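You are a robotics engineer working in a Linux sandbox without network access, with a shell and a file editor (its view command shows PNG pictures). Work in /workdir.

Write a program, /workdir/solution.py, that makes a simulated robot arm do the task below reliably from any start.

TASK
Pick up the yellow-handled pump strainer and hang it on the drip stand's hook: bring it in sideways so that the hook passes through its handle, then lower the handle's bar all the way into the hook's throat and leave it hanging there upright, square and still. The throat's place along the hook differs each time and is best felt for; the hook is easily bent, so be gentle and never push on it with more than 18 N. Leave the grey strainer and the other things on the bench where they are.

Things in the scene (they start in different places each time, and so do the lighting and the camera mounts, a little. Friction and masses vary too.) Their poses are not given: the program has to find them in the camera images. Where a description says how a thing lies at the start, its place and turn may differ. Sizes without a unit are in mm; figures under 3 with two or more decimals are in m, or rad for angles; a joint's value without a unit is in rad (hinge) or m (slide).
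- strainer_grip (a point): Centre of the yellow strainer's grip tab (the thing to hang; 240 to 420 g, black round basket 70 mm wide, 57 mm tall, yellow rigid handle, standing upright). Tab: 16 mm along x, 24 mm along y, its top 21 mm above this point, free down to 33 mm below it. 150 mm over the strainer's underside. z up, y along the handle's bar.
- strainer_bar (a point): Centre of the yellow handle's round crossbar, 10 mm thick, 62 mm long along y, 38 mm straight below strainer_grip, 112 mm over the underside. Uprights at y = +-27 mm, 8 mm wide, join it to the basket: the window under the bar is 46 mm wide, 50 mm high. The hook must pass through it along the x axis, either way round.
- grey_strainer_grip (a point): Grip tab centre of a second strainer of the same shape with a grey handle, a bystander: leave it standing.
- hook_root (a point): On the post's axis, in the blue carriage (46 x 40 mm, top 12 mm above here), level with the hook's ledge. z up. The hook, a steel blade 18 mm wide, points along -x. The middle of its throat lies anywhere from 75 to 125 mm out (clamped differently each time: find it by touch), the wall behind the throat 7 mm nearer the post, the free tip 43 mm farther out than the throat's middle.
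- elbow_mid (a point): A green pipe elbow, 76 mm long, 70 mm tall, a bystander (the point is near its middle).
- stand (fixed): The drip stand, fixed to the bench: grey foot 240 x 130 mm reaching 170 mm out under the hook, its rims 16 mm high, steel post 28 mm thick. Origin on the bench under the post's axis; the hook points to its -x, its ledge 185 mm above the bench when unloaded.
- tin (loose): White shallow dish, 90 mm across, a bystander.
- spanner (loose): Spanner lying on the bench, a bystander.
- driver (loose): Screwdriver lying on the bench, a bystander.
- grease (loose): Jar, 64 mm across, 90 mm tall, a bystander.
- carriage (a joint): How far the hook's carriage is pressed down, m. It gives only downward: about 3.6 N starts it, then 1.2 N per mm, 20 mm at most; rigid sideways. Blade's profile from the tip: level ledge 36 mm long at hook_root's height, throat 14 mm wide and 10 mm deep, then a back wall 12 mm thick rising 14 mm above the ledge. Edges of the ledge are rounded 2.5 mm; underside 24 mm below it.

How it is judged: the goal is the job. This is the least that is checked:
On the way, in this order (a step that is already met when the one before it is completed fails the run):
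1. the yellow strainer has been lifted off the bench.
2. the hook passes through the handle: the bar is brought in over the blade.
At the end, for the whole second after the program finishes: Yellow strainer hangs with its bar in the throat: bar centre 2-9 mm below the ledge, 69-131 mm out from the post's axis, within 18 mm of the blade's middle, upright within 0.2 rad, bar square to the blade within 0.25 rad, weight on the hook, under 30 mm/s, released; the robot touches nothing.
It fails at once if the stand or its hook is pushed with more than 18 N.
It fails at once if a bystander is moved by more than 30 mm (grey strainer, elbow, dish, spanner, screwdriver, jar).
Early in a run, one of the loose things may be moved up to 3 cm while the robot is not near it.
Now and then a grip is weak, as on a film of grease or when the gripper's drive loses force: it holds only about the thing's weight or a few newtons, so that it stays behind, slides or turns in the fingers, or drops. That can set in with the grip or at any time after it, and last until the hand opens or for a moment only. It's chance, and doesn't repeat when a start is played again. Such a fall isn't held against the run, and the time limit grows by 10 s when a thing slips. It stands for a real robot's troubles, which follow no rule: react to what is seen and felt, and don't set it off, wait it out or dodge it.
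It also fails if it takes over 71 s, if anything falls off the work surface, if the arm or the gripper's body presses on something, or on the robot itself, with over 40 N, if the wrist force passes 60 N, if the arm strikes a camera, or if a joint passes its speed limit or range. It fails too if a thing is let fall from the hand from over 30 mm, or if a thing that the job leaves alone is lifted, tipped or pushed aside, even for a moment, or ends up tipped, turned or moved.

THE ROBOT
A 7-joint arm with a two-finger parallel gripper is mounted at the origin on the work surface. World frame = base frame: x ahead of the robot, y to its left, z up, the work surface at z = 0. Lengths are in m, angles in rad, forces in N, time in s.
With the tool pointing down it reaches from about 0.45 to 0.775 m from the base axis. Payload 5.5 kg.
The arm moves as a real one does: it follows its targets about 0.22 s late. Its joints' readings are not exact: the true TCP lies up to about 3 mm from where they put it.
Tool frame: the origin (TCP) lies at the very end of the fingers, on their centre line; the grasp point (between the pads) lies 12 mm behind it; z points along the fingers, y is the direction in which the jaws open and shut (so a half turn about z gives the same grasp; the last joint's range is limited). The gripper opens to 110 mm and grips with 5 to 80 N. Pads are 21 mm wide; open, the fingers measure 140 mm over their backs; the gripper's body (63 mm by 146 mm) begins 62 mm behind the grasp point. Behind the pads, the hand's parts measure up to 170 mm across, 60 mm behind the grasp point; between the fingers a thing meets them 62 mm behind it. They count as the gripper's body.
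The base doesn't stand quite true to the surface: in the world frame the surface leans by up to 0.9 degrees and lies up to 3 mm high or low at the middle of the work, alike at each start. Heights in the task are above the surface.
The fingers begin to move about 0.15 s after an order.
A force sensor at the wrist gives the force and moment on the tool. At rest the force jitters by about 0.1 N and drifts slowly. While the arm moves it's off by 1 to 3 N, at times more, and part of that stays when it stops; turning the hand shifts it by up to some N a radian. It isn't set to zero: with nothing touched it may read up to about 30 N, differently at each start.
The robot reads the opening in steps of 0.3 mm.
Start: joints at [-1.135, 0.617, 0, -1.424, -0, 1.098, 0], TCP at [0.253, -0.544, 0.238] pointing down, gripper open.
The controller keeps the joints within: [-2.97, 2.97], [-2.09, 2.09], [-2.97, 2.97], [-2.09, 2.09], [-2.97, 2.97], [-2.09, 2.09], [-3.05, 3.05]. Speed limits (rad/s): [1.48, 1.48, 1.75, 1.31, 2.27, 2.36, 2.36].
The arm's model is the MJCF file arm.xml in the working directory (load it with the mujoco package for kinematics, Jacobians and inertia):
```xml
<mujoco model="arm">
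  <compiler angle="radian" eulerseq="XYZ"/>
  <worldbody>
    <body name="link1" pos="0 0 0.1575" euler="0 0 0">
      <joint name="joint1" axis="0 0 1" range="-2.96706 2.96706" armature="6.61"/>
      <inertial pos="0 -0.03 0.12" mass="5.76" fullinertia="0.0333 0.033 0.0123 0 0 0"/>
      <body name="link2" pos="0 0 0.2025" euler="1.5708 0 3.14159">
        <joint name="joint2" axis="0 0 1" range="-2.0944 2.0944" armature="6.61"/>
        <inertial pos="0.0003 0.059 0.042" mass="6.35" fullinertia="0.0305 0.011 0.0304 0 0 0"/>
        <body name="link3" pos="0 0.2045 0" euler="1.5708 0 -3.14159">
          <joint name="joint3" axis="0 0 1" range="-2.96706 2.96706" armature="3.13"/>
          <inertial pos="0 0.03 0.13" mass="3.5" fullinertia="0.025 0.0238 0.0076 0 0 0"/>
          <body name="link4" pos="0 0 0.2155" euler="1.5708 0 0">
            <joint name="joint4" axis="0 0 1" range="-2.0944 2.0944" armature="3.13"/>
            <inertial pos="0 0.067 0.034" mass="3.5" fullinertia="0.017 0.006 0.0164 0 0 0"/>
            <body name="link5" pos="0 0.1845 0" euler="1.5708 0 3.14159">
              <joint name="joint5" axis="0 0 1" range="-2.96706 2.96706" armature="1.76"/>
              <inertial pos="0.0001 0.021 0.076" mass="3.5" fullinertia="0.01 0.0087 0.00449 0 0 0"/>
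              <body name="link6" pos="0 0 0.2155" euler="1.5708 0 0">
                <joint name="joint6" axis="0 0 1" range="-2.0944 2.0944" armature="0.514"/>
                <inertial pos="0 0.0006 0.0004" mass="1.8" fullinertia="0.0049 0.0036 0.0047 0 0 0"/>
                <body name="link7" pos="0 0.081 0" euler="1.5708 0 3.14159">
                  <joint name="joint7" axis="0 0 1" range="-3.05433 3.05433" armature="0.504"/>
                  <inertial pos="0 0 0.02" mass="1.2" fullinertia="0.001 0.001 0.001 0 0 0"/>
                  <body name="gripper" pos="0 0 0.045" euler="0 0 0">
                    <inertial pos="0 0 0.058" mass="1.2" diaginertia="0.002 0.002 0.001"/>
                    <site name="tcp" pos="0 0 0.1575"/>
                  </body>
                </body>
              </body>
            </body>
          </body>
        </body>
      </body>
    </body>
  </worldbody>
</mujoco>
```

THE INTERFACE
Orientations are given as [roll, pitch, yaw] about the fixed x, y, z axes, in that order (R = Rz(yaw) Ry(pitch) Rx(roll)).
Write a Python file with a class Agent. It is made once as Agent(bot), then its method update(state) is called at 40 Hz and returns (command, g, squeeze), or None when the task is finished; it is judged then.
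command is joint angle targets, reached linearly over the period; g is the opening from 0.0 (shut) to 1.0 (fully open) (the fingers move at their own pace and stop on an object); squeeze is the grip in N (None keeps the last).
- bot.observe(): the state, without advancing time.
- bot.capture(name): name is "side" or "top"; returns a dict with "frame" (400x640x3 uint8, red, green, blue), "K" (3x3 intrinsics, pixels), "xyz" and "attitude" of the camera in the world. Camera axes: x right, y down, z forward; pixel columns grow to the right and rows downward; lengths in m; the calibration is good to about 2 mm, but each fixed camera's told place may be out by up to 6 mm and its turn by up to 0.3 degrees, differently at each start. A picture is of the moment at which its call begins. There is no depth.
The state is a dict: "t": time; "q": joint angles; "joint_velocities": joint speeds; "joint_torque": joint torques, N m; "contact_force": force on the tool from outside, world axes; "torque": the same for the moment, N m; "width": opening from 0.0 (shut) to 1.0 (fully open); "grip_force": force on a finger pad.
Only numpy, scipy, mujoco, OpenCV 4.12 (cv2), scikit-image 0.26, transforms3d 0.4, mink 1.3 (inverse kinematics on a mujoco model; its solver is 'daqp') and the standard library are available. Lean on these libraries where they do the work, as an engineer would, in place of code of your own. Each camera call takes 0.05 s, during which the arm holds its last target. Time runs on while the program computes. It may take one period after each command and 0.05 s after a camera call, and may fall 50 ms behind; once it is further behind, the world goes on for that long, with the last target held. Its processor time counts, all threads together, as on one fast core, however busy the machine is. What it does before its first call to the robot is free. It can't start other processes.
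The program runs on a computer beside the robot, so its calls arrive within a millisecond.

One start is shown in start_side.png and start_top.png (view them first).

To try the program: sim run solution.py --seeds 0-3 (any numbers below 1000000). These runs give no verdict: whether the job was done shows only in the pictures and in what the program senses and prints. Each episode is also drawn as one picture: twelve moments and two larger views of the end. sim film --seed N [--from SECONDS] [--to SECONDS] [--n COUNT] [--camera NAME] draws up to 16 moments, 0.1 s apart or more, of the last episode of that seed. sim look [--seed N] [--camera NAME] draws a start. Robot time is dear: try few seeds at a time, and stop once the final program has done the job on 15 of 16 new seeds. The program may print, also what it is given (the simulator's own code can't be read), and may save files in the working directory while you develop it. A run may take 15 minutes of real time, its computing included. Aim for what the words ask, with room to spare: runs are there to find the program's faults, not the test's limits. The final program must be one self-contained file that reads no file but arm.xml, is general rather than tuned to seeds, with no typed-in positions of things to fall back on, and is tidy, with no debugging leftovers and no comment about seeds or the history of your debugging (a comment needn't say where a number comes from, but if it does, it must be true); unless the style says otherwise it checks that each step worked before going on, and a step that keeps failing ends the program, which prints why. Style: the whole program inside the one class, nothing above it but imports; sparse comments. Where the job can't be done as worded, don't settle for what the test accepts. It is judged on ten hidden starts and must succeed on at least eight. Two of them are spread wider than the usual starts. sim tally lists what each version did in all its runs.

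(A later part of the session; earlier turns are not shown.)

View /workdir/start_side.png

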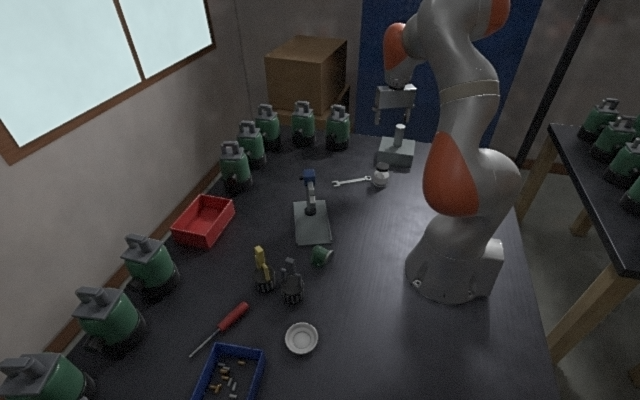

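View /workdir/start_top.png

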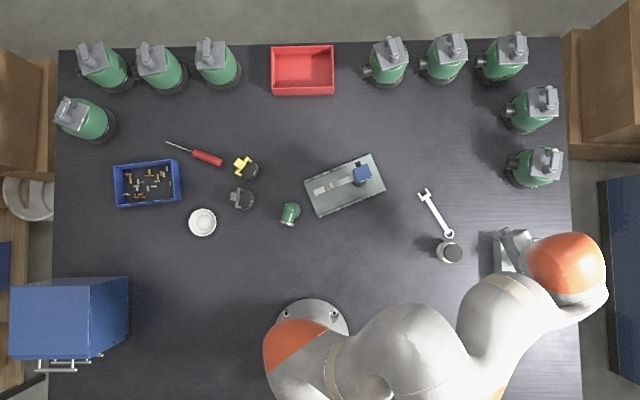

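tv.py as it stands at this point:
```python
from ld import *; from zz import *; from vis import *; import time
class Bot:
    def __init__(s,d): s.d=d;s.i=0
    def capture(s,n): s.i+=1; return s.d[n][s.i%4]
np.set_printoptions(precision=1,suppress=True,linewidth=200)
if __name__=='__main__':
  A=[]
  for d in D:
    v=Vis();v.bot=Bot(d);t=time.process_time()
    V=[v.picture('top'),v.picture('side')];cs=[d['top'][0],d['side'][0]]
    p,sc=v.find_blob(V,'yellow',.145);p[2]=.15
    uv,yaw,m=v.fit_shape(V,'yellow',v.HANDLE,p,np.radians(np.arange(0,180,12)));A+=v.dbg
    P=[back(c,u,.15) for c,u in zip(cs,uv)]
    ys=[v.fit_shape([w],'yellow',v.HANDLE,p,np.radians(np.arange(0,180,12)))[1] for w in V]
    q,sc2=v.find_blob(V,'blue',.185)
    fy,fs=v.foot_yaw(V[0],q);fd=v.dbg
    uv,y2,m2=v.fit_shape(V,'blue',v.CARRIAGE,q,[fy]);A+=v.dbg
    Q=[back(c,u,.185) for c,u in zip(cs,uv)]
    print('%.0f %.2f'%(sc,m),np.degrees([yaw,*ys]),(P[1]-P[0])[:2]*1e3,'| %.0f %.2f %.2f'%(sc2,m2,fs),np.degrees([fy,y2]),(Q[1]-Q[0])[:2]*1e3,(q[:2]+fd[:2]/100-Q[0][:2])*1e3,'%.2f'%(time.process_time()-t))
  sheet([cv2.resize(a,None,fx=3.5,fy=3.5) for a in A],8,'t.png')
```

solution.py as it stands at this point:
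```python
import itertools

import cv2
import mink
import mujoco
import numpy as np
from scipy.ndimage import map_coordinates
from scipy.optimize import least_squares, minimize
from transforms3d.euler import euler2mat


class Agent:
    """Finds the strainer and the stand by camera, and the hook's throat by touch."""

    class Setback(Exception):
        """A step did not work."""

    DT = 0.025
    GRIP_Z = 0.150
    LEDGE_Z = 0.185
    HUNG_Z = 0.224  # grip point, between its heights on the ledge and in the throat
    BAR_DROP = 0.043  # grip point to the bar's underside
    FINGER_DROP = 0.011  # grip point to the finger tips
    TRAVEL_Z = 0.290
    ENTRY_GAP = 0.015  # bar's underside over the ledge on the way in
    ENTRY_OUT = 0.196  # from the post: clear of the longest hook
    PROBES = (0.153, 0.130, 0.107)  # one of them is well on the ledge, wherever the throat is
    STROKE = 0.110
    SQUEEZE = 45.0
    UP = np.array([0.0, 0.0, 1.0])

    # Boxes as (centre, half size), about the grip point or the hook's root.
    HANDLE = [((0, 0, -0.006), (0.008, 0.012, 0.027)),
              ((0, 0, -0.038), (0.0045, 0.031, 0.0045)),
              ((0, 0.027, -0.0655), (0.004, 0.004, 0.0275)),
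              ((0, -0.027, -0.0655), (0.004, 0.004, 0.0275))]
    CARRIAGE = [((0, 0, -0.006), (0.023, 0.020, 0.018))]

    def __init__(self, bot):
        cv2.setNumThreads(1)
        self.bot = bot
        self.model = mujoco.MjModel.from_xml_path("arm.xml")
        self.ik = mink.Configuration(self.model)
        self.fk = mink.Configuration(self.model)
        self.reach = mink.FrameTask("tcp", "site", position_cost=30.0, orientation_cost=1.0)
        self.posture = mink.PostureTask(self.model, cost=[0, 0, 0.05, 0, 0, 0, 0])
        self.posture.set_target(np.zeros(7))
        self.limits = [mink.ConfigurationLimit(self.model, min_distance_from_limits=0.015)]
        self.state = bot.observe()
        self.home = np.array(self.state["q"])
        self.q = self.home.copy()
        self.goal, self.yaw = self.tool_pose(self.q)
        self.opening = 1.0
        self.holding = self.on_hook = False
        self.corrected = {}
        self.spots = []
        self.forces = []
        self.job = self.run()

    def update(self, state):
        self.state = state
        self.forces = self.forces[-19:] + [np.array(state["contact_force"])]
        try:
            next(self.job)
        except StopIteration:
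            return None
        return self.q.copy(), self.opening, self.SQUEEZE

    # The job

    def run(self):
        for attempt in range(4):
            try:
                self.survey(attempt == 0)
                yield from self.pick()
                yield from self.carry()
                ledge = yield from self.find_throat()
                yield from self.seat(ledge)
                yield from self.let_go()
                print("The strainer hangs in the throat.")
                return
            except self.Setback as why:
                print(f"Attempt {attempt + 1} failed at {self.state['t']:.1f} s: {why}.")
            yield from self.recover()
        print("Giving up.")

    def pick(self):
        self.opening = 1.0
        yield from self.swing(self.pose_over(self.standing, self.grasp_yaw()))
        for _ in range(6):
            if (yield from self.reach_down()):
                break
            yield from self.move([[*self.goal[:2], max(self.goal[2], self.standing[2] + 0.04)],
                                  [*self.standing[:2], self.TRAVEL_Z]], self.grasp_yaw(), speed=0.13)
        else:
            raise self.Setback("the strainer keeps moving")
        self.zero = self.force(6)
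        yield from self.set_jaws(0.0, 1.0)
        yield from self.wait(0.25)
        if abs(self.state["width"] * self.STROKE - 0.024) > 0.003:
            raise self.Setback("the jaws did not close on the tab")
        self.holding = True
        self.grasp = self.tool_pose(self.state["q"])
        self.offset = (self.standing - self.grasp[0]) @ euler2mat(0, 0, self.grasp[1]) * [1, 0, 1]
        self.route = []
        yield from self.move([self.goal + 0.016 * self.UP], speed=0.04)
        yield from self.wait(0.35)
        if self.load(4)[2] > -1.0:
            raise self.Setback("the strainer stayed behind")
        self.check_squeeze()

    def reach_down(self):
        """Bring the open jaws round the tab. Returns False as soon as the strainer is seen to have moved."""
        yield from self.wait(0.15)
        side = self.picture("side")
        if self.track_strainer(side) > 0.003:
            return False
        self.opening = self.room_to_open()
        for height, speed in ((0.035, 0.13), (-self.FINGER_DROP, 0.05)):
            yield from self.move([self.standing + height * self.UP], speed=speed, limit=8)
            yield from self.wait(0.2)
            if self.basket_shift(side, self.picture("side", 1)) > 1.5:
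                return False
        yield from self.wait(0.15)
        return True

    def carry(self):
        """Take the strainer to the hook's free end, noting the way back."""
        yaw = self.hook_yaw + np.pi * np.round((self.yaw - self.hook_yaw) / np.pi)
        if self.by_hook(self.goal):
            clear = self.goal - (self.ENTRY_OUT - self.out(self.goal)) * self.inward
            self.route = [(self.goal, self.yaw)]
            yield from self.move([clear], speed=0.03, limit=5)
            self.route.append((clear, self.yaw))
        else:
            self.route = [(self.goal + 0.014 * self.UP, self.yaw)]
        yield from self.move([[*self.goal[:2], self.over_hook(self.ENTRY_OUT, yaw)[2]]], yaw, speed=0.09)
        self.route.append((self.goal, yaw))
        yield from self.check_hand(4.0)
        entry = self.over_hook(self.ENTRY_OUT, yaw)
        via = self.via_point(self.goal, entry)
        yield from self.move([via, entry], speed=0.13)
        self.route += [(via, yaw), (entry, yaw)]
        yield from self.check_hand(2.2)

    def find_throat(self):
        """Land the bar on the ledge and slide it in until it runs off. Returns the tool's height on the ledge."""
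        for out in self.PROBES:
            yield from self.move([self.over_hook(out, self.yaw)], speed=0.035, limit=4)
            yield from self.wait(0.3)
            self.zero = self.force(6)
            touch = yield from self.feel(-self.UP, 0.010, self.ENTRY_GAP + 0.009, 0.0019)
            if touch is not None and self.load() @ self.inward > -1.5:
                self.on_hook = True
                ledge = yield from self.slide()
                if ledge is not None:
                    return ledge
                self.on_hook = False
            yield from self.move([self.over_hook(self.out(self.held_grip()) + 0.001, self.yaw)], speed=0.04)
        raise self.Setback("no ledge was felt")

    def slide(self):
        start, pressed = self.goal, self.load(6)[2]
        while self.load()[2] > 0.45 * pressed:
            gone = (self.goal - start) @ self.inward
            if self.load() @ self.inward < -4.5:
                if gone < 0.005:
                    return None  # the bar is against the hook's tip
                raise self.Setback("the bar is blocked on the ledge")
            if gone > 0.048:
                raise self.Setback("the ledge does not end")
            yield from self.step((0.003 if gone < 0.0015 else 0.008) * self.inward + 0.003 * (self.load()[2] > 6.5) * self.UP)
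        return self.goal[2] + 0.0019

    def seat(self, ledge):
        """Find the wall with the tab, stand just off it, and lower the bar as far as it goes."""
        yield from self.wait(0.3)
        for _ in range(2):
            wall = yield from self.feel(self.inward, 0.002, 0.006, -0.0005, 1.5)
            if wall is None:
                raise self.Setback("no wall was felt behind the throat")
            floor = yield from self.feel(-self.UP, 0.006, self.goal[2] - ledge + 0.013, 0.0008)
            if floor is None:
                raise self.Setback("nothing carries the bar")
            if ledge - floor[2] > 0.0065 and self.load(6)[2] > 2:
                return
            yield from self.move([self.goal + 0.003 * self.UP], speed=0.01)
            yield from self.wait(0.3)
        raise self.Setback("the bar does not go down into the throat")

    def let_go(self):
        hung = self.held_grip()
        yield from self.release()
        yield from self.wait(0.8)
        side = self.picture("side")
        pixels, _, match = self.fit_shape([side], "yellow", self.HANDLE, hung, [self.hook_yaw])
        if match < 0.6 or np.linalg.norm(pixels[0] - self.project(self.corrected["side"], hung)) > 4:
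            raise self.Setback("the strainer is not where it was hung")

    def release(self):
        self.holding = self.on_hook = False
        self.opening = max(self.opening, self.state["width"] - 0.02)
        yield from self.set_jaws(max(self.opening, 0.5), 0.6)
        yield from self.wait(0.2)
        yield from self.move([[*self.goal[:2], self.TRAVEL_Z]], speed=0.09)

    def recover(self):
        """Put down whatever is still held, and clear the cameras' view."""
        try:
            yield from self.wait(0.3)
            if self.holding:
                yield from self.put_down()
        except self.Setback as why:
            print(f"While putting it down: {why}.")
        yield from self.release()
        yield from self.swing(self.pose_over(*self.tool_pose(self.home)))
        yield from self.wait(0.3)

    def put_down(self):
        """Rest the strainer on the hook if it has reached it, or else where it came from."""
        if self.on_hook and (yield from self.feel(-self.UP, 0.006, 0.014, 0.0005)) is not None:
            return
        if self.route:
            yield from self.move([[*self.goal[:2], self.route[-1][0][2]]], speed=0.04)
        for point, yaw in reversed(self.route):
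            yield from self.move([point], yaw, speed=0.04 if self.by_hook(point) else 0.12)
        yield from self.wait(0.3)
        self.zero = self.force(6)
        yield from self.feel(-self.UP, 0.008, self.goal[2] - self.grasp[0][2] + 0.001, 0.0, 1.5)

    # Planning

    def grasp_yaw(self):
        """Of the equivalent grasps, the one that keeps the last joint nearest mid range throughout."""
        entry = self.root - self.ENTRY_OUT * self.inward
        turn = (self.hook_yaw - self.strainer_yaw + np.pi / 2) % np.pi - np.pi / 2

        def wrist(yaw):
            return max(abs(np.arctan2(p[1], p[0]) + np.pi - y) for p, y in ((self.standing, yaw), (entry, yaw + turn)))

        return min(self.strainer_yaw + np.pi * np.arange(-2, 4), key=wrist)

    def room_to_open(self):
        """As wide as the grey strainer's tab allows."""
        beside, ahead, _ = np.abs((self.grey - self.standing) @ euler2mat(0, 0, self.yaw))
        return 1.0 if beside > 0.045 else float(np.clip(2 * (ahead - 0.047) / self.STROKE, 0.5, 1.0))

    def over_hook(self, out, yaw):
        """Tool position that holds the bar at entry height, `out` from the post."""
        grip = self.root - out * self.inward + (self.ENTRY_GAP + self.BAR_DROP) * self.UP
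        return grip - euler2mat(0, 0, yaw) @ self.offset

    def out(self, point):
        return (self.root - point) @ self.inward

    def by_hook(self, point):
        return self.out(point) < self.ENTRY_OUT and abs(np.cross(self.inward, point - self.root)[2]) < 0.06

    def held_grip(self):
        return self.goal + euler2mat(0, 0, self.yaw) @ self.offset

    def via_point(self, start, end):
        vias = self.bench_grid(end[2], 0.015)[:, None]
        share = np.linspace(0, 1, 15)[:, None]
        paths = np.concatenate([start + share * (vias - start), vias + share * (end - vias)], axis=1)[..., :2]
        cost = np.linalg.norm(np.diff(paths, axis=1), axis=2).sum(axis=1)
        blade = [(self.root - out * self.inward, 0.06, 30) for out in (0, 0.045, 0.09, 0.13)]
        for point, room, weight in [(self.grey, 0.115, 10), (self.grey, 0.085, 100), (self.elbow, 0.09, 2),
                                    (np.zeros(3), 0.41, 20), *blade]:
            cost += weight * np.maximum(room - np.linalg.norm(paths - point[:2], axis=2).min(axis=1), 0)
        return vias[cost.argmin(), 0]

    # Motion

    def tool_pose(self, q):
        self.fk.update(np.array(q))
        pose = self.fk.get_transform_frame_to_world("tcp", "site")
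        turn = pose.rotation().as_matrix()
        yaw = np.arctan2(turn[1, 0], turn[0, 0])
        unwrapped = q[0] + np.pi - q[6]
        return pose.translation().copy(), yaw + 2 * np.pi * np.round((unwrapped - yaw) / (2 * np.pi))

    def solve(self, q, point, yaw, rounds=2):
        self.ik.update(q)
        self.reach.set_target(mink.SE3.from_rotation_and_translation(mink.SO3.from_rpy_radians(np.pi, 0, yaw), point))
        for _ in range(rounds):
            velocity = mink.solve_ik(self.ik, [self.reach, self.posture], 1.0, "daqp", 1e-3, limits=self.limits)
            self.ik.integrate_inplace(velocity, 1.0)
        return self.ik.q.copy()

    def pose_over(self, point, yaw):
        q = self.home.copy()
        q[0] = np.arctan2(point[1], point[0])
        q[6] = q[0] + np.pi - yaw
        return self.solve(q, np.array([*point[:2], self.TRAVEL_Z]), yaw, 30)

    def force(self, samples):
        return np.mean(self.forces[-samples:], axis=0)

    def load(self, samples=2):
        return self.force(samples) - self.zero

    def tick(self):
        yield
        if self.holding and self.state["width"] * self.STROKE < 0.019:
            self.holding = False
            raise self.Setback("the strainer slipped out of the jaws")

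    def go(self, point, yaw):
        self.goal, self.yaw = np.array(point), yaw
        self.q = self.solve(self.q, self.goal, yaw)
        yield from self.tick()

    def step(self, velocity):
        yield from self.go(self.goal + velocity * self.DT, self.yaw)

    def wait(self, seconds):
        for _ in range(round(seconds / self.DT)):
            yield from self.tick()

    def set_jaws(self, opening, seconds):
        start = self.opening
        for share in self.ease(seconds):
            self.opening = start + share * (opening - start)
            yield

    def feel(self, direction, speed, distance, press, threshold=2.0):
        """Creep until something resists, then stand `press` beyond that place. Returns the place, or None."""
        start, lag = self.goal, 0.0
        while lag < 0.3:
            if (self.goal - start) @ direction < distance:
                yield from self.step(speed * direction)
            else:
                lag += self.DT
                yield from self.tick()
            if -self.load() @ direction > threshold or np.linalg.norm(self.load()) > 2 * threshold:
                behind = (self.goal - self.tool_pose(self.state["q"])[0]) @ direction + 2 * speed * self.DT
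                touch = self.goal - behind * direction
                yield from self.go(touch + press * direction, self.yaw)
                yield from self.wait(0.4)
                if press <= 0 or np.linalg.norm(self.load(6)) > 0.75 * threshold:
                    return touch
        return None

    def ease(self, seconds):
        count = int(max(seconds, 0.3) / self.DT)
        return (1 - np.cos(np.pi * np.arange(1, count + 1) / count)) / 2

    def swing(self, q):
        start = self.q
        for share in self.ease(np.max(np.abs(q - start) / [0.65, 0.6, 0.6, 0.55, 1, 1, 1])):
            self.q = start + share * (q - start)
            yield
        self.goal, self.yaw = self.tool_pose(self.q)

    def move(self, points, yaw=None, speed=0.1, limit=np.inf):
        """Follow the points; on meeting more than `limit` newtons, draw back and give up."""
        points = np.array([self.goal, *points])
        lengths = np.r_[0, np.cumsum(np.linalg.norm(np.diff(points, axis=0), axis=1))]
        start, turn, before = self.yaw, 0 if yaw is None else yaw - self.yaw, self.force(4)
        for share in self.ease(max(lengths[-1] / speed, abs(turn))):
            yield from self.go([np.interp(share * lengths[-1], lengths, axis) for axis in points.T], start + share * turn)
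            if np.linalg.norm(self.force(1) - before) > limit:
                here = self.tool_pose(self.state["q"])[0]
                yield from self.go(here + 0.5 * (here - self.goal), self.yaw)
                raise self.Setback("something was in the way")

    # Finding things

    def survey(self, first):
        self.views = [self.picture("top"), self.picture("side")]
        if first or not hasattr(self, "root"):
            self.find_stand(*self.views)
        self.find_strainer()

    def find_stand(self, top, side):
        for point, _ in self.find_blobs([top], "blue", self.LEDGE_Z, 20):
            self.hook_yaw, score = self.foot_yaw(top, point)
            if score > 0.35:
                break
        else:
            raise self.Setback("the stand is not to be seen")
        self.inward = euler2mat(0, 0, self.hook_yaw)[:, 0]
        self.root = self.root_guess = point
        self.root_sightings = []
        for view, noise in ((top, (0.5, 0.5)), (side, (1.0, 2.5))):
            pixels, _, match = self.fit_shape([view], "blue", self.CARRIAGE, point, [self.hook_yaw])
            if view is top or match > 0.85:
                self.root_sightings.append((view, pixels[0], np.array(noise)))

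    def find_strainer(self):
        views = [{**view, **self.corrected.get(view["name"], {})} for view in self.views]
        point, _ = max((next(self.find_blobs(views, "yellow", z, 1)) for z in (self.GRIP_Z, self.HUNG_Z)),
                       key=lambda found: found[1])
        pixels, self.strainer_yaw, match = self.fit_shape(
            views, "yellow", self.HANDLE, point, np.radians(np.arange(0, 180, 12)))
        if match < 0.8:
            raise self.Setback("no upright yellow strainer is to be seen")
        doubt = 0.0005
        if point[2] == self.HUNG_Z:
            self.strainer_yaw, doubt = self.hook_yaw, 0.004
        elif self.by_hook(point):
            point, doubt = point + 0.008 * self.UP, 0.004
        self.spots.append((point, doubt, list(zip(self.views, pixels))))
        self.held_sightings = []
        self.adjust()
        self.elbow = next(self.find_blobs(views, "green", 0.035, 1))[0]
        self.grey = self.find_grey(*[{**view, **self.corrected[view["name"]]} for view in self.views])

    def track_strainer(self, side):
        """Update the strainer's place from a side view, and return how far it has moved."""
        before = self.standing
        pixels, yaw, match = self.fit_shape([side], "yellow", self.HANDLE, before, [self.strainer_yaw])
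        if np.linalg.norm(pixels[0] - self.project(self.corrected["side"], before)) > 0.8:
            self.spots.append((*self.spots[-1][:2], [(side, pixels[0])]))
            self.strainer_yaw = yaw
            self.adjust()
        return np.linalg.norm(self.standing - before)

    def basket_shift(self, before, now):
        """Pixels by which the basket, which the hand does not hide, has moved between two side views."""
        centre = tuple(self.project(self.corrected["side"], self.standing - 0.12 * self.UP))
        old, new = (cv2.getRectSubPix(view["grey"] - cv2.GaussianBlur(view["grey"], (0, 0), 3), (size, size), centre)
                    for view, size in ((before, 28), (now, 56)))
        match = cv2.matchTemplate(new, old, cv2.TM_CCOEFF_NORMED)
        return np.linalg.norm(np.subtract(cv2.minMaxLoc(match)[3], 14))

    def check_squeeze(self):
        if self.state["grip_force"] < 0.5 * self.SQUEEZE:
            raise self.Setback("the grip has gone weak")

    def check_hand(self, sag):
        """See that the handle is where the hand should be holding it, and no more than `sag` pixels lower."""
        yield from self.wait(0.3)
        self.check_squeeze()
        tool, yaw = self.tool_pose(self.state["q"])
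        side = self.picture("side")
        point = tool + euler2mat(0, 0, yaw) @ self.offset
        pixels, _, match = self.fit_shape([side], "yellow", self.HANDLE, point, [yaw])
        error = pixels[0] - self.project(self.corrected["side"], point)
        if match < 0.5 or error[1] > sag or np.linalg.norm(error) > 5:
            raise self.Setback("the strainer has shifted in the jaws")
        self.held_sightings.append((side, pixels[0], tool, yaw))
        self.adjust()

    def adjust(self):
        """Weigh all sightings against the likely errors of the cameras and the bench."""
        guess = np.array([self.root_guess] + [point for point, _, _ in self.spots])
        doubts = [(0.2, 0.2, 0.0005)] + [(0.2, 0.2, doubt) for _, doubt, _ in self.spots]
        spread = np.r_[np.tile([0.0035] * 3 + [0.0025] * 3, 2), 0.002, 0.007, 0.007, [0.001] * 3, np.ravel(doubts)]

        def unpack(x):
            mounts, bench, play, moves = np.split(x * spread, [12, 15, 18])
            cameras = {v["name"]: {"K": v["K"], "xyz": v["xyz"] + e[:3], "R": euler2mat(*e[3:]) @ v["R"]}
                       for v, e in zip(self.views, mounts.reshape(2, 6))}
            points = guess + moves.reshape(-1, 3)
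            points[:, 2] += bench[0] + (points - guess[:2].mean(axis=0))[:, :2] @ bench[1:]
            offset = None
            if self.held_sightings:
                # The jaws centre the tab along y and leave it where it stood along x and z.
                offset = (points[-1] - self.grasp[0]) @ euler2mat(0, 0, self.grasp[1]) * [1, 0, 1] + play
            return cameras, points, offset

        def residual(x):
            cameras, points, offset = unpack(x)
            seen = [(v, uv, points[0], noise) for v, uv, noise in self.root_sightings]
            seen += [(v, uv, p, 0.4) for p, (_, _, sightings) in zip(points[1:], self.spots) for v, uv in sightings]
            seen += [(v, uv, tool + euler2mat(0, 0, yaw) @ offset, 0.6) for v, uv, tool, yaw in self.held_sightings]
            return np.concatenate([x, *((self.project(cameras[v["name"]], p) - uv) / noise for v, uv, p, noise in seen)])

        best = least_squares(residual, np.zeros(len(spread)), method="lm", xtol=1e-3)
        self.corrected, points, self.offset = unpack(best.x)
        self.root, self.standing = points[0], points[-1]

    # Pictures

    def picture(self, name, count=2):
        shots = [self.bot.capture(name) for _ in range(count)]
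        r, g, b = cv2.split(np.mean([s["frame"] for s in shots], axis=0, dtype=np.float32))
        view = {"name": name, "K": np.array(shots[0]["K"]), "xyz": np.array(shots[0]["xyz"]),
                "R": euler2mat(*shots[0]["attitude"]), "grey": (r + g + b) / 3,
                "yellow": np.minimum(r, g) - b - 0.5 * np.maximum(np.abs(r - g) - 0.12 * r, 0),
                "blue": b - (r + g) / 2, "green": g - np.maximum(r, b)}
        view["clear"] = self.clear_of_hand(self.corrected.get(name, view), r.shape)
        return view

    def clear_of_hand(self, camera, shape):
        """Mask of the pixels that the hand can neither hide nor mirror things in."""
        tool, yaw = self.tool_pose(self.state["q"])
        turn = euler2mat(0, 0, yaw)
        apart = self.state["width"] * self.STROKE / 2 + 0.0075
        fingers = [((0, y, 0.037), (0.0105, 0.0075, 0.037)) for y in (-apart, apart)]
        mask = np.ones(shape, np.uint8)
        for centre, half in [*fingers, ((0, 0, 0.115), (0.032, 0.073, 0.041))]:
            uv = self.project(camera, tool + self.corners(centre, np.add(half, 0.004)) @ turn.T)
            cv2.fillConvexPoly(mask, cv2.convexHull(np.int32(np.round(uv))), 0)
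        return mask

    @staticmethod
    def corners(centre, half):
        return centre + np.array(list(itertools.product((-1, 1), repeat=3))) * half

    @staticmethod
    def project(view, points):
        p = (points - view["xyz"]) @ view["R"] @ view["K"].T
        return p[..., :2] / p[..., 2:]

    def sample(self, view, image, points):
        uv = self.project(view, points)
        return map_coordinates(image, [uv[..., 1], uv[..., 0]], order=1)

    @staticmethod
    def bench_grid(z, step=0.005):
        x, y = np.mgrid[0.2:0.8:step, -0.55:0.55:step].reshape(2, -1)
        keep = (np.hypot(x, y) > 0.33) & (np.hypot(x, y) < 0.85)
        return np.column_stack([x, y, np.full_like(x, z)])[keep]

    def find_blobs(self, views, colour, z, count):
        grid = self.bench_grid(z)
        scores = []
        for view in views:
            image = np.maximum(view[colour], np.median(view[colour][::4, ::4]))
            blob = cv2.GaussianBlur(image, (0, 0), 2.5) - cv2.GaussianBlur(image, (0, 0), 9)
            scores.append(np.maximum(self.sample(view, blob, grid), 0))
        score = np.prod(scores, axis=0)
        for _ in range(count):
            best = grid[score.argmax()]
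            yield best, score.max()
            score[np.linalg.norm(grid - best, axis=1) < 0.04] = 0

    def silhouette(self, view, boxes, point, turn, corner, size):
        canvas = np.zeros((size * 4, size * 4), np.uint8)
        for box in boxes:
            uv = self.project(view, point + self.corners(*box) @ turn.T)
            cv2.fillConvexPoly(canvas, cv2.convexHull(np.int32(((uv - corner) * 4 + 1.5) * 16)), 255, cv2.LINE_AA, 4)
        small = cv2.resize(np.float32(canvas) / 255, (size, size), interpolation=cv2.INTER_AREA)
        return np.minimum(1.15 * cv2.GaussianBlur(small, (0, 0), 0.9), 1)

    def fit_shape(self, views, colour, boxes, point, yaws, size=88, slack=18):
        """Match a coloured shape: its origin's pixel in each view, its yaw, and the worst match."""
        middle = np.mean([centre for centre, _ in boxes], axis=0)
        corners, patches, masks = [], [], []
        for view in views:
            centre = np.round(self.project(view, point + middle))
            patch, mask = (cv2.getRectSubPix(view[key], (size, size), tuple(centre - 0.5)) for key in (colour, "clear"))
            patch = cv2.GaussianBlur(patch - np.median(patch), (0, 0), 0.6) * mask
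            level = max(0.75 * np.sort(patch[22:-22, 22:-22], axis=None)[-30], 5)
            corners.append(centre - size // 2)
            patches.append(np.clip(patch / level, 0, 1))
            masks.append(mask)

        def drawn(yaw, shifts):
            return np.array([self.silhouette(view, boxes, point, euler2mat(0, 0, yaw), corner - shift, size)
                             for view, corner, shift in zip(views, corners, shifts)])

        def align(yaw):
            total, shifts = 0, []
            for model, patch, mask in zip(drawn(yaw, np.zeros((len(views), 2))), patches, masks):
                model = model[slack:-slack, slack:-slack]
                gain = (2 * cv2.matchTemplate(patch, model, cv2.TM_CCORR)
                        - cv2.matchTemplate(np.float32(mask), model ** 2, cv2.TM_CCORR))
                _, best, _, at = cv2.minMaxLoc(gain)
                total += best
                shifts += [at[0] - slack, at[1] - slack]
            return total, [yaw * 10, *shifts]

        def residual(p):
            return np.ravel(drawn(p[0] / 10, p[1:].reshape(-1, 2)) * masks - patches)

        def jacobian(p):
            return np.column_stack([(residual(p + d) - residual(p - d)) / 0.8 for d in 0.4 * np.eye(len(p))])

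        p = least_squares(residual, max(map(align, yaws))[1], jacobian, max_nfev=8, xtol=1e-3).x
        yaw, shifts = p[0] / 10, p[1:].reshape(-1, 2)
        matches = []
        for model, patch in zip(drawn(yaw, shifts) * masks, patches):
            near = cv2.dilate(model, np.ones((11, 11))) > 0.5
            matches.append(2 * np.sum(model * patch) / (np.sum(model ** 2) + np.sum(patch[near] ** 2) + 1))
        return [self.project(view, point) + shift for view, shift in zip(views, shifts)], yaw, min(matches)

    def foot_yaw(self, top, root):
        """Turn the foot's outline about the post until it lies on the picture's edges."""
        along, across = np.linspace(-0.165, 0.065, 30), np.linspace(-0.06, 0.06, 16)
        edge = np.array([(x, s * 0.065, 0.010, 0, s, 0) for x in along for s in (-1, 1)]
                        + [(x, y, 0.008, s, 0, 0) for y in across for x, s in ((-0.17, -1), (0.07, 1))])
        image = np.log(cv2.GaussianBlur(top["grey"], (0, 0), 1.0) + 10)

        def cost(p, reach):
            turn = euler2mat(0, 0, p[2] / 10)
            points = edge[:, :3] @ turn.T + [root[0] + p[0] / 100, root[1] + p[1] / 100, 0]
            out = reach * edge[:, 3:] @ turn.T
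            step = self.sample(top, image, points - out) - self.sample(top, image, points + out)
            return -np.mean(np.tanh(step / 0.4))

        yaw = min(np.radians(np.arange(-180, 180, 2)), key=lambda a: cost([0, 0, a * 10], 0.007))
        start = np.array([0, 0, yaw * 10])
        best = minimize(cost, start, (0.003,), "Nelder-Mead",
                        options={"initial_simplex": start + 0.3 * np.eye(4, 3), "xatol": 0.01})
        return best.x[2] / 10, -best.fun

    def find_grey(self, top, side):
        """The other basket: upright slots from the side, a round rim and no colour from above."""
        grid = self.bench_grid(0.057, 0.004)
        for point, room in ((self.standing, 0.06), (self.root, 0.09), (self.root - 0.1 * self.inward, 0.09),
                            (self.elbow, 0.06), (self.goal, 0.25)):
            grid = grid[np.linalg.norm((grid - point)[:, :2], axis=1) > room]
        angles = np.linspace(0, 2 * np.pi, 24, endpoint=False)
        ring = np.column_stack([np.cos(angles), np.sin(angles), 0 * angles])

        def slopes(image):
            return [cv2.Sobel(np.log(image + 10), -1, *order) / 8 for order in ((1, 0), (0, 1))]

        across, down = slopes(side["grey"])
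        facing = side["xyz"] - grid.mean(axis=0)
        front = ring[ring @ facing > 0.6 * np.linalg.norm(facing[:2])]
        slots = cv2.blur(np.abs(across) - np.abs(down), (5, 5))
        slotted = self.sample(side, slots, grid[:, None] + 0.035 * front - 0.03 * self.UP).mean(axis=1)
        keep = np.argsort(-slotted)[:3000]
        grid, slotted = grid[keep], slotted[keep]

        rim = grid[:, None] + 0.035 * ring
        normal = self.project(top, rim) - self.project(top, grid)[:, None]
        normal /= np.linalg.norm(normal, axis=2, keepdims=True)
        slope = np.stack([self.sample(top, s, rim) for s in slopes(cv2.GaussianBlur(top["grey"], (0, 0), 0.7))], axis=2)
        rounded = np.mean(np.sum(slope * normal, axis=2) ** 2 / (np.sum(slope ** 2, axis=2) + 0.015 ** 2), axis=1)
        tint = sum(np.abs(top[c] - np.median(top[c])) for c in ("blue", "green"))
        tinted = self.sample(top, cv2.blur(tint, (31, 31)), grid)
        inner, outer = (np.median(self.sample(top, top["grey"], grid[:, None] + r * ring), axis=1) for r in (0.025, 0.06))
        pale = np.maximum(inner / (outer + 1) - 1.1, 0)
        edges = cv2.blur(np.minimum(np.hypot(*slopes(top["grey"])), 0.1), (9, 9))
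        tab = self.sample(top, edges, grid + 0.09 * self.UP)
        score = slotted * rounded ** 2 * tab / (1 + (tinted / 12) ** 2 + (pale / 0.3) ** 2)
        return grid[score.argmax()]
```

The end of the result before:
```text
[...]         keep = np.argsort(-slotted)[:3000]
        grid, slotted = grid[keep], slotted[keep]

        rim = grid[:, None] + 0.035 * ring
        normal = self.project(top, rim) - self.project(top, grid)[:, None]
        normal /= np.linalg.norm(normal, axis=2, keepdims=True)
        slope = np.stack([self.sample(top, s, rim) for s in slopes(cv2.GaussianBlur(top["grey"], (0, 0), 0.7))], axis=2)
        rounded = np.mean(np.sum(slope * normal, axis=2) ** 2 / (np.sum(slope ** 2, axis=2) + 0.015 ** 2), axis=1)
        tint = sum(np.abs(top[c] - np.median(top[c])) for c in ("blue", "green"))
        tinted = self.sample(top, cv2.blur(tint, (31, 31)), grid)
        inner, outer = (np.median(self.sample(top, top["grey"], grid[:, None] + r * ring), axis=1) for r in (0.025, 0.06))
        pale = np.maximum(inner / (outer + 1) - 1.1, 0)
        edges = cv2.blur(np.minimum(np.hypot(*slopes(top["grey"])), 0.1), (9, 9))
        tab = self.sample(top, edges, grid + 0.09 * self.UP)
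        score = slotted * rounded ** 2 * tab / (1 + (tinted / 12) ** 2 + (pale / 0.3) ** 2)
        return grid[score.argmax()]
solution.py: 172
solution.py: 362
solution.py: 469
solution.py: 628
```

```bash
cd /workdir; python - <<'E'
s=open('solution.py').read()
def rep(a,b):
    global s
    assert a in s,a
    s=s.replace(a,b)
rep("    STROKE =","    PRESS = 0.0019  # into the ledge while sliding; the carriage turns stiff after about 4 mm\n    STROKE =")
rep("self.ENTRY_GAP + 0.009, 0.0019)","self.ENTRY_GAP + 0.009, self.PRESS)");rep("self.goal[2] + 0.0019","self.goal[2] + self.PRESS")
rep('''-4.5:
''','''-4.5:
                yield from self.go(self.goal - 0.002 * self.inward, self.yaw)
''')
rep('''            yield from self.step((0.003 if gone < 0.0015 else 0.008) * self.inward + 0.003 * (self.load()[2] > 6.5) * self.UP)
''','''            rise = 0.003 if self.load()[2] > 6.5 else 0.0
            yield from self.step((0.003 if gone < 0.0015 else 0.008) * self.inward + rise * self.UP)
''')
rep('''self.load(6)[2] > 2:
                return
''','''self.load(6)[2] > 2:
                print(f"Seated {self.out(self.held_grip()) * 1e3:.0f} mm out, {(ledge - floor[2]) * 1e3:.1f} mm deep.")
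                return
''')
rep('''            yield from self.go([np.interp(share * lengths[-1], lengths, axis) for axis in points.T], start + share * turn)
''','''            point = [np.interp(share * lengths[-1], lengths, axis) for axis in points.T]
            yield from self.go(point, start + share * turn)
''')
rep('''            return np.concatenate([x, *((self.project(cameras[v["name"]], p) - uv) / noise for v, uv, p, noise in seen)])
''','''            misses = [(self.project(cameras[v["name"]], p) - uv) / noise for v, uv, p, noise in seen]
            return np.concatenate([x, *misses])
''')
rep('''        slope = np.stack([self.sample(top, s, rim) for s in slopes(cv2.GaussianBlur(top["grey"], (0, 0), 0.7))], axis=2)
''','''        slope = np.dstack([self.sample(top, s, rim) for s in slopes(cv2.GaussianBlur(top["grey"], (0, 0), 0.7))])
''')
rep('''        inner, outer = (np.median(self.sample(top, top["grey"], grid[:, None] + r * ring), axis=1) for r in (0.025, 0.06))
''','''        inner, outer = (np.median(self.sample(top, top["grey"], grid[:, None] + radius * ring), axis=1)
                        for radius in (0.025, 0.06))
''')
rep('''[self.strainer_yaw])
''','''[self.strainer_yaw])
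        if match < 0.6:
            raise self.Setback("the strainer is no longer in sight")
''')
rep("self.survey(attempt == 0)","self.survey()");rep("def survey(self, first)","def survey(self)");rep('if first or not hasattr(self, "root"):',"if self.root is None:")
rep("        self.corrected = {}\n","        self.root = None\n        self.corrected = {}\n")
rep('print("Giving up.")','print("Giving up after four failed attempts.")')
open('solution.py','w').write(s)
E
awk 'length>120{print FILENAME": "FNR}' solution.py; grep -n "print(" solution.py; sim run solution.py --seeds 1000-1007
```

```text
82:                print("The strainer hangs in the throat.")
85:                print(f"Attempt {attempt + 1} failed at {self.state['t']:.1f} s: {why}.")
87:        print("Giving up after four failed attempts.")
190:                print(f"Seated {self.out(self.held_grip()) * 1e3:.0f} mm out, {(ledge - floor[2]) * 1e3:.1f} mm deep.")
219:            print(f"While putting it down: {why}.")
seed 1000: ran (35.13 s, 0.21 s of it while the program computed)
  peaks (forces smoothed over 0.04 s; joint_speed as a share of its limit): {'wrist_N': 3.62, 'joint_speed': 0.68}
  printed:
    Seated 81 mm out, 8.0 mm deep.
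    The strainer hangs in the throat.
seed 1001: ran (27.03 s, 0.26 s of it while the program computed)
  peaks (forces smoothed over 0.04 s; joint_speed as a share of its limit): {'wrist_N': 4.93, 'joint_speed': 0.68}
  printed:
    Seated 119 mm out, 7.6 mm deep.
    The strainer hangs in the throat.
seed 1002: ran (30.12 s, 0.24 s of it while the program computed)
  peaks (forces smoothed over 0.04 s; joint_speed as a share of its limit): {'wrist_N': 4.73, 'joint_speed': 0.69}
  printed:
    Seated 120 mm out, 7.9 mm deep.
    The strainer hangs in the throat.
seed 1003: ran (36.51 s, 0.18 s of it while the program computed)
  peaks (forces smoothed over 0.04 s; joint_speed as a share of its limit): {'wrist_N': 4.29, 'joint_speed': 0.68}
  printed:
    Seated 80 mm out, 7.8 mm deep.
    The strainer hangs in the throat.
seed 1004: ran (30.93 s, 0.21 s of it while the program computed)
  peaks (forces smoothed over 0.04 s; joint_speed as a share of its limit): {'wrist_N': 3.88, 'joint_speed': 0.68}
  printed:
    Seated 95 mm out, 8.0 mm deep.
    The strainer hangs in the throat.
seed 1005: ran (30.33 s, 0.31 s of it while the program computed)
  peaks (forces smoothed over 0.04 s; joint_speed as a share of its limit): {'wrist_N': 3.49, 'joint_speed': 0.68}
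  printed:
    Seated 103 mm out, 7.8 mm deep.
    The strainer hangs in the throat.
seed 1006: ran (28.5 s, 0.15 s of it while the program computed)
  peaks (forces smoothed over 0.04 s; joint_speed as a share of its limit): {'wrist_N': 4.44, 'joint_speed': 0.69}
  printed:
    Seated 123 mm out, 7.9 mm deep.
    The strainer hangs in the throat.
seed 1007: ran (30.67 s, 0.22 s of it while the program computed)
  peaks (forces smoothed over 0.04 s; joint_speed as a share of its limit): {'wrist_N': 4.47, 'joint_speed': 0.68}
  printed:
    Seated 100 mm out, 7.9 mm deep.
    The strainer hangs in the throat.
seed 1000 drawn, picture: /workdir/pics/film_63_1000.png
seed 1001 drawn, picture: /workdir/pics/film_63_1001.png
seed 1002 drawn, picture: /workdir/pics/film_63_1002.png
seed 1003 drawn, picture: /workdir/pics/film_63_1003.png
seed 1004 drawn, picture: /workdir/pics/film_63_1004.png
seed 1005 drawn, picture: /workdir/pics/film_63_1005.png
seed 1006 drawn, picture: /workdir/pics/film_63_1006.png
seed 1007 drawn, picture: /workdir/pics/film_63_1007.png
8 run
```

```bash
cd /workdir; sim run solution.py --seeds 1008-1015 | grep -v "drawn\|printed:"; python - <<'E'
import cv2,glob,numpy as np
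fs=[sorted(glob.glob('pics/film_*_%d.png'%s))[-1] for s in range(1000,1016)]
ims=[]
for s,f in zip(range(1000,1016),fs):
    a=cv2.resize(cv2.imread(f)[790:1070,740:1020],None,fx=1.7,fy=1.7,interpolation=cv2.INTER_CUBIC);cv2.putText(a,str(s),(5,22),0,.8,(0,0,255),2);ims.append(a)
cv2.imwrite('t.png',np.vstack([np.hstack(ims[i:i+4]) for i in range(0,16,4)]))
E
```

View /workdir/t.png

```text
seed 1008: ran (31.92 s, 0.3 s of it while the program computed)
  peaks (forces smoothed over 0.04 s; joint_speed as a share of its limit): {'wrist_N': 4.42, 'joint_speed': 0.68}
    Seated 94 mm out, 7.6 mm deep.
    The strainer hangs in the throat.
seed 1009: ran (26.56 s, 0.23 s of it while the program computed)
  peaks (forces smoothed over 0.04 s; joint_speed as a share of its limit): {'wrist_N': 4.07, 'joint_speed': 0.68}
    Seated 132 mm out, 8.0 mm deep.
    The strainer hangs in the throat.
seed 1010: ran (37.62 s, 0.22 s of it while the program computed)
  peaks (forces smoothed over 0.04 s; joint_speed as a share of its limit): {'wrist_N': 4.86, 'joint_speed': 0.69}
    Seated 81 mm out, 7.7 mm deep.
    The strainer hangs in the throat.
seed 1011: ran (27.1 s, 0.17 s of it while the program computed)
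  peaks (forces smoothed over 0.04 s; joint_speed as a share of its limit): {'wrist_N': 4.35, 'joint_speed': 0.69}
    Seated 130 mm out, 8.2 mm deep.
    The strainer hangs in the throat.
seed 1012: ran (33.0 s, 0.17 s of it while the program computed)
  peaks (forces smoothed over 0.04 s; joint_speed as a share of its limit): {'wrist_N': 4.08, 'joint_speed': 0.68}
    Seated 92 mm out, 7.7 mm deep.
    The strainer hangs in the throat.
seed 1013: ran (31.51 s, 0.26 s of it while the program computed)
  peaks (forces smoothed over 0.04 s; joint_speed as a share of its limit): {'wrist_N': 4.43, 'joint_speed': 0.68}
    Seated 90 mm out, 7.7 mm deep.
    The strainer hangs in the throat.
seed 1014: ran (35.83 s, 0.18 s of it while the program computed)
  peaks (forces smoothed over 0.04 s; joint_speed as a share of its limit): {'wrist_N': 3.72, 'joint_speed': 0.68}
    Seated 79 mm out, 7.7 mm deep.
    The strainer hangs in the throat.
seed 1015: ran (31.97 s, 0.23 s of it while the program computed)
  peaks (forces smoothed over 0.04 s; joint_speed as a share of its limit): {'wrist_N': 3.73, 'joint_speed': 0.68}
    Seated 100 mm out, 7.9 mm deep.
    The strainer hangs in the throat.
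8 run
```

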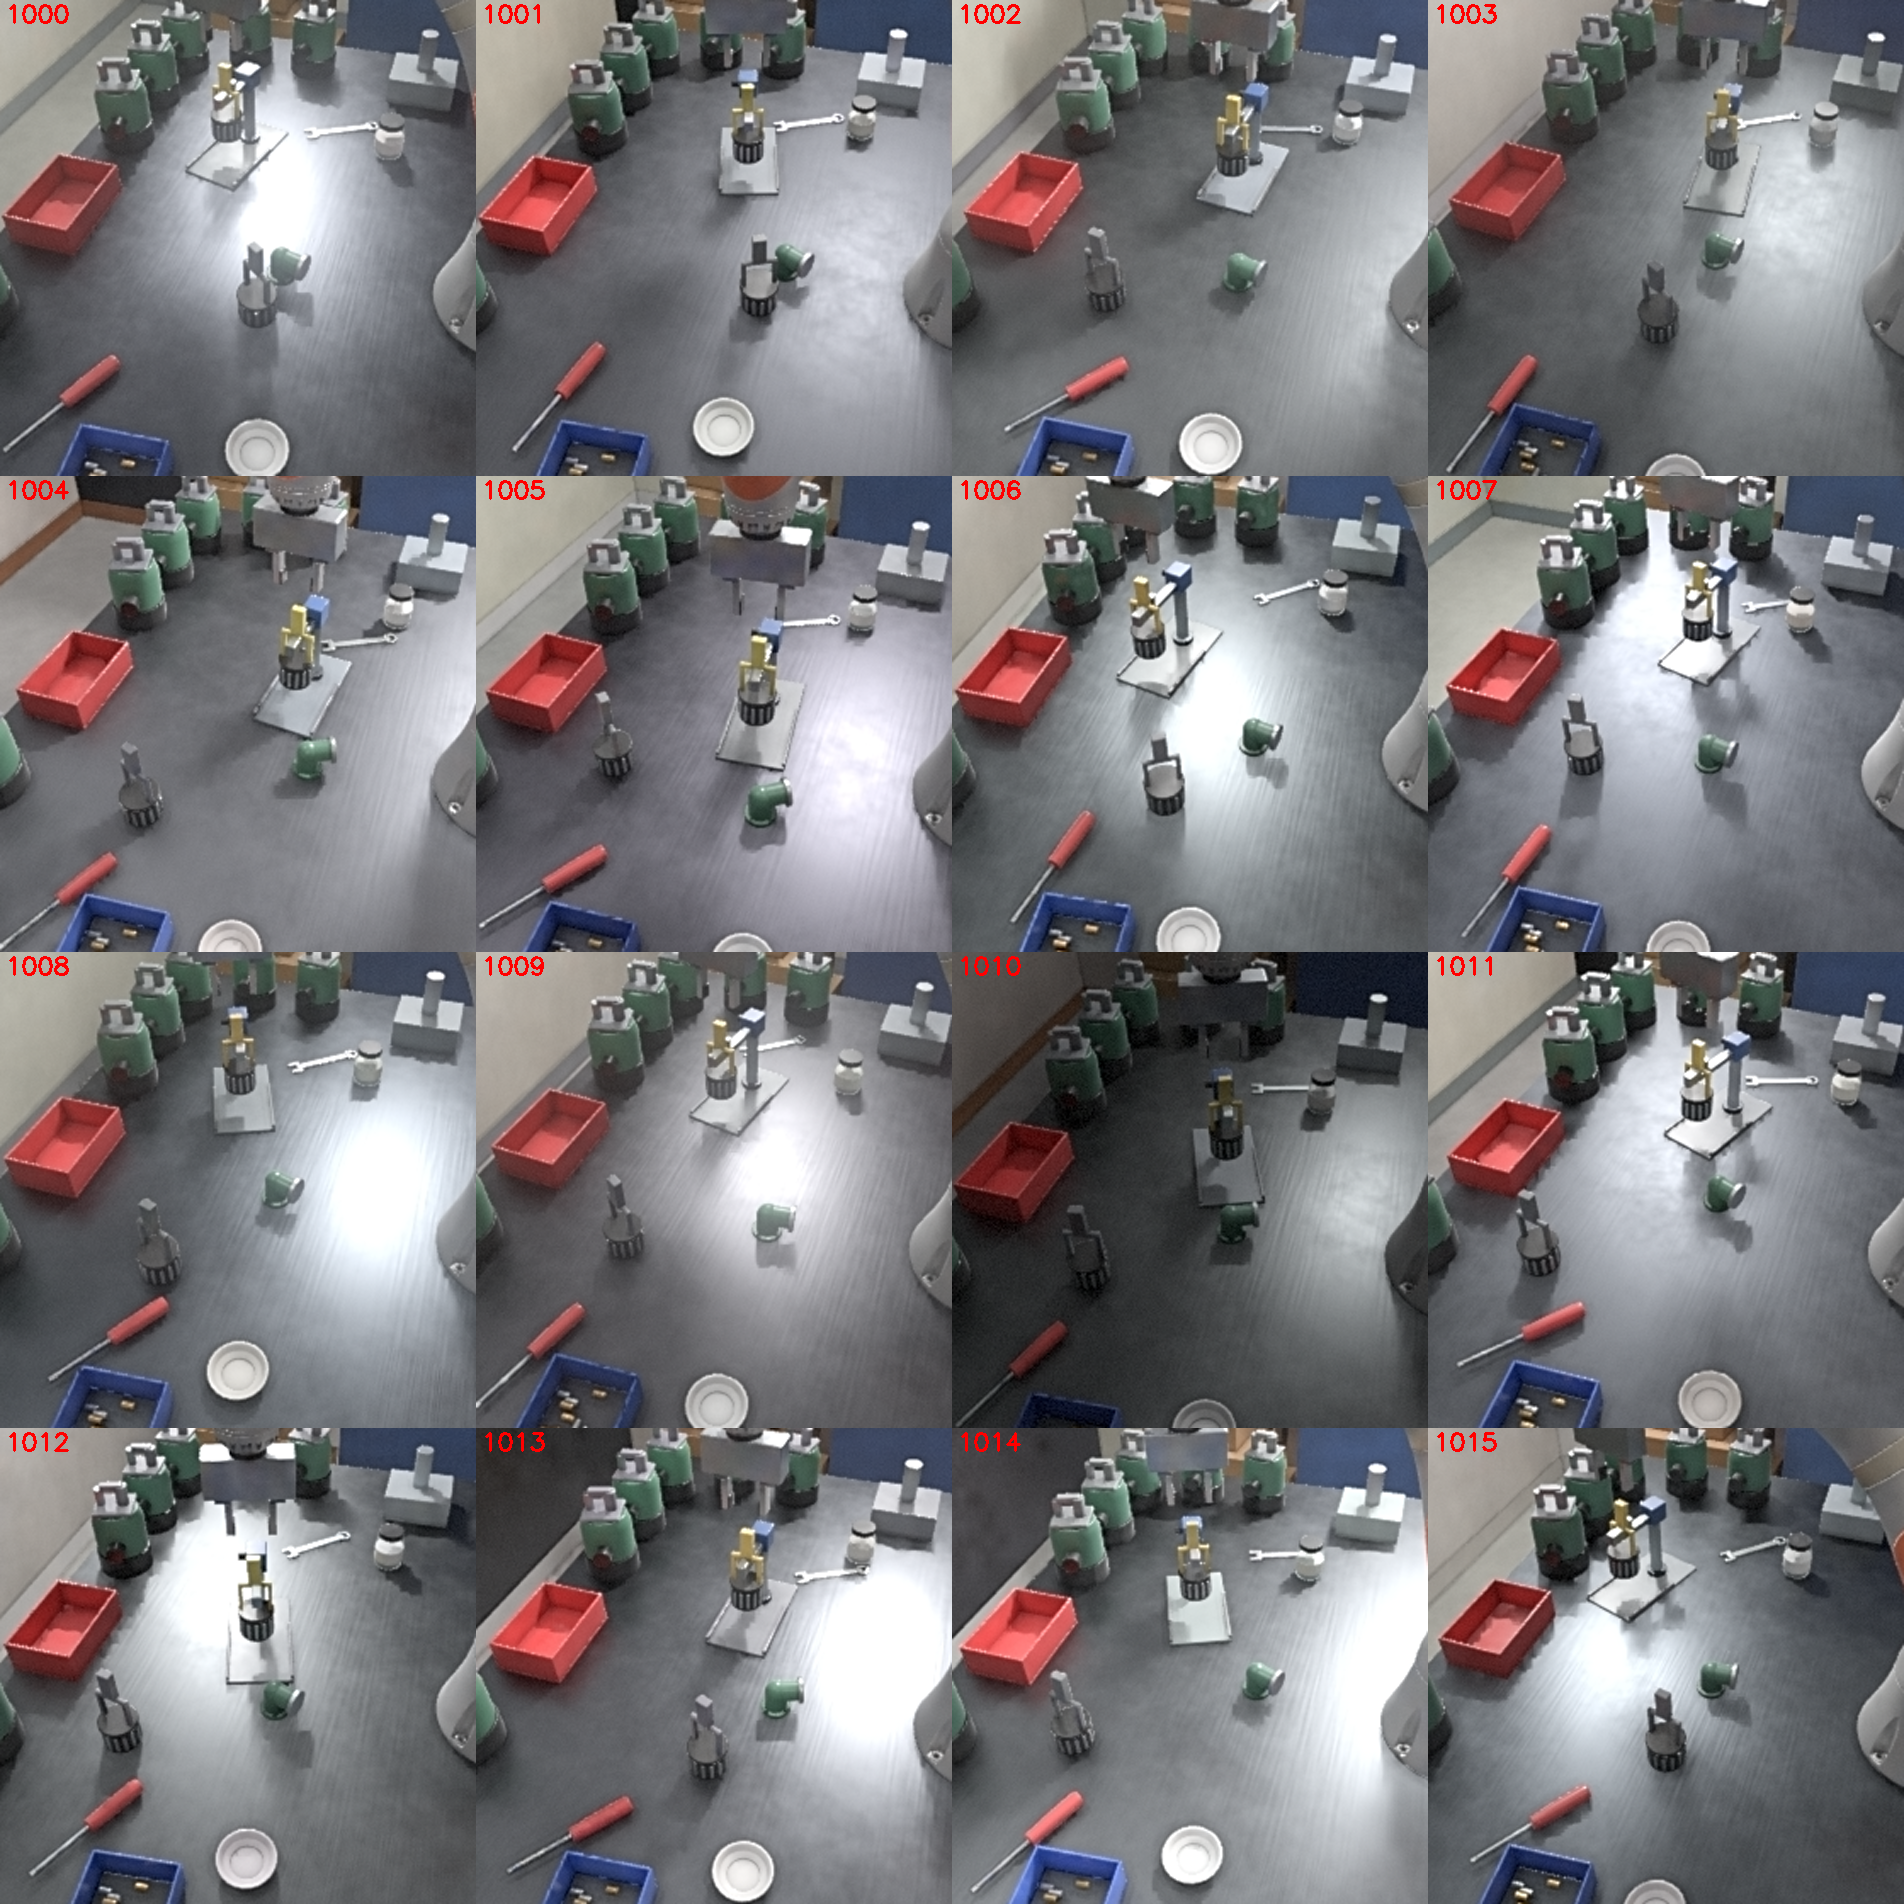

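```bash
cd /workdir; sim film --seed 1009 --from 24.4 --to 26.5 --n 12 --camera side; cat > dry.py <<'E'
from tv import *
from solution import Agent
Bot.observe=lambda s:s.d['state']
a=Agent(Bot(D[3]));a.survey();st=dict(D[3]['state'],width=.215,grip_force=45.)
a.q=a.solve(a.pose_over(a.standing,a.grasp_yaw()),a.standing-.011*a.UP,a.grasp_yaw(),30);a.goal,a.yaw=a.grasp=a.tool_pose(a.q)
a.offset=.011*a.UP;a.holding=True;a.check_hand=lambda s:iter(());a.goal=a.goal+.016*a.UP
def job():
    yield from a.carry(); print('entry',a.goal); yield from a.put_down(); print('back by mm',(a.goal-a.grasp[0])*1e3,a.yaw-a.grasp[1])
a.job=job()
while a.update(dict(st,q=a.q)) is not None: pass
E
python dry.py; sim tally | tail -30; mkdir -p dev; mv *.txt *.sh data t.png s.png z.png dev/; for f in *.py; do [ $f = solution.py ] || mv $f dev/; done; rm -rf __pycache__; ls
```

```text
picture: /workdir/pics/part_4_1009.png
entry [ 0.4 -0.   0.2]
back by mm [ 0.  0. -1.] 0.0
versions 1-8: 34 runs
version 9, dev.py: 8 runs, on seeds 3,5,8-13; peak wrist force 5 N, highest fall 0 mm, largest shift of a thing to be left alone 0 mm
version 10, w.py: 2 runs, on seeds 8-9; peak wrist force 5 N, highest fall 0 mm, largest shift of a thing to be left alone 0 mm
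version 11, w.py: 3 runs, on seeds 8-9,13; peak wrist force 5 N, highest fall 72 mm, largest shift of a thing to be left alone 5 mm
version 12, w.py: 1 runs, on seeds 14; peak wrist force 15 N, highest fall 0 mm, largest shift of a thing to be left alone 0 mm
version 13, w.py: 1 runs, on seeds 15; peak wrist force 5 N, highest fall 0 mm, largest shift of a thing to be left alone 0 mm
version 14, w.py: 1 runs, on seeds 8; peak wrist force 4 N, highest fall 46 mm, largest shift of a thing to be left alone 0 mm
version 15, w.py: 1 runs, on seeds 13; peak wrist force 4 N, highest fall 60 mm, largest shift of a thing to be left alone 0 mm
version 16, w.py: 1 runs, on seeds 16; peak wrist force 4 N, highest fall 1 mm, largest shift of a thing to be left alone 0 mm
version 17, w.py: 1 runs, on seeds 17; peak wrist force 4 N, highest fall 0 mm, largest shift of a thing to be left alone 0 mm
version 18, w.py: 1 runs, on seeds 18; peak wrist force 14 N, highest fall 0 mm, largest shift of a thing to be left alone 0 mm
version 19, w.py: 1 runs, on seeds 19; peak wrist force 4 N, highest fall 0 mm, largest shift of a thing to be left alone 0 mm
version 20, solution.py as it stands: 16 runs, on seeds 1000-1015; peak wrist force 5 N, highest fall 0 mm, largest shift of a thing to be left alone 0 mm
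arm.xml
dev
pics
solution.py
start_side.png
start_top.png
```

View /workdir/pics/part_4_1009.png

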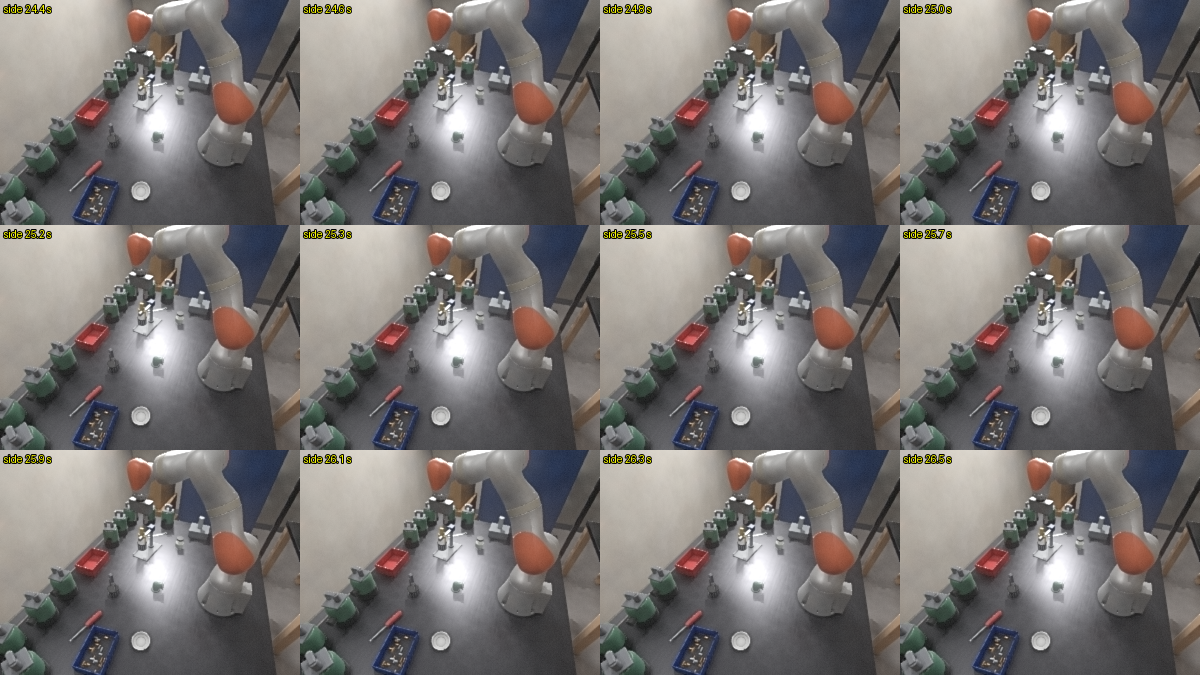

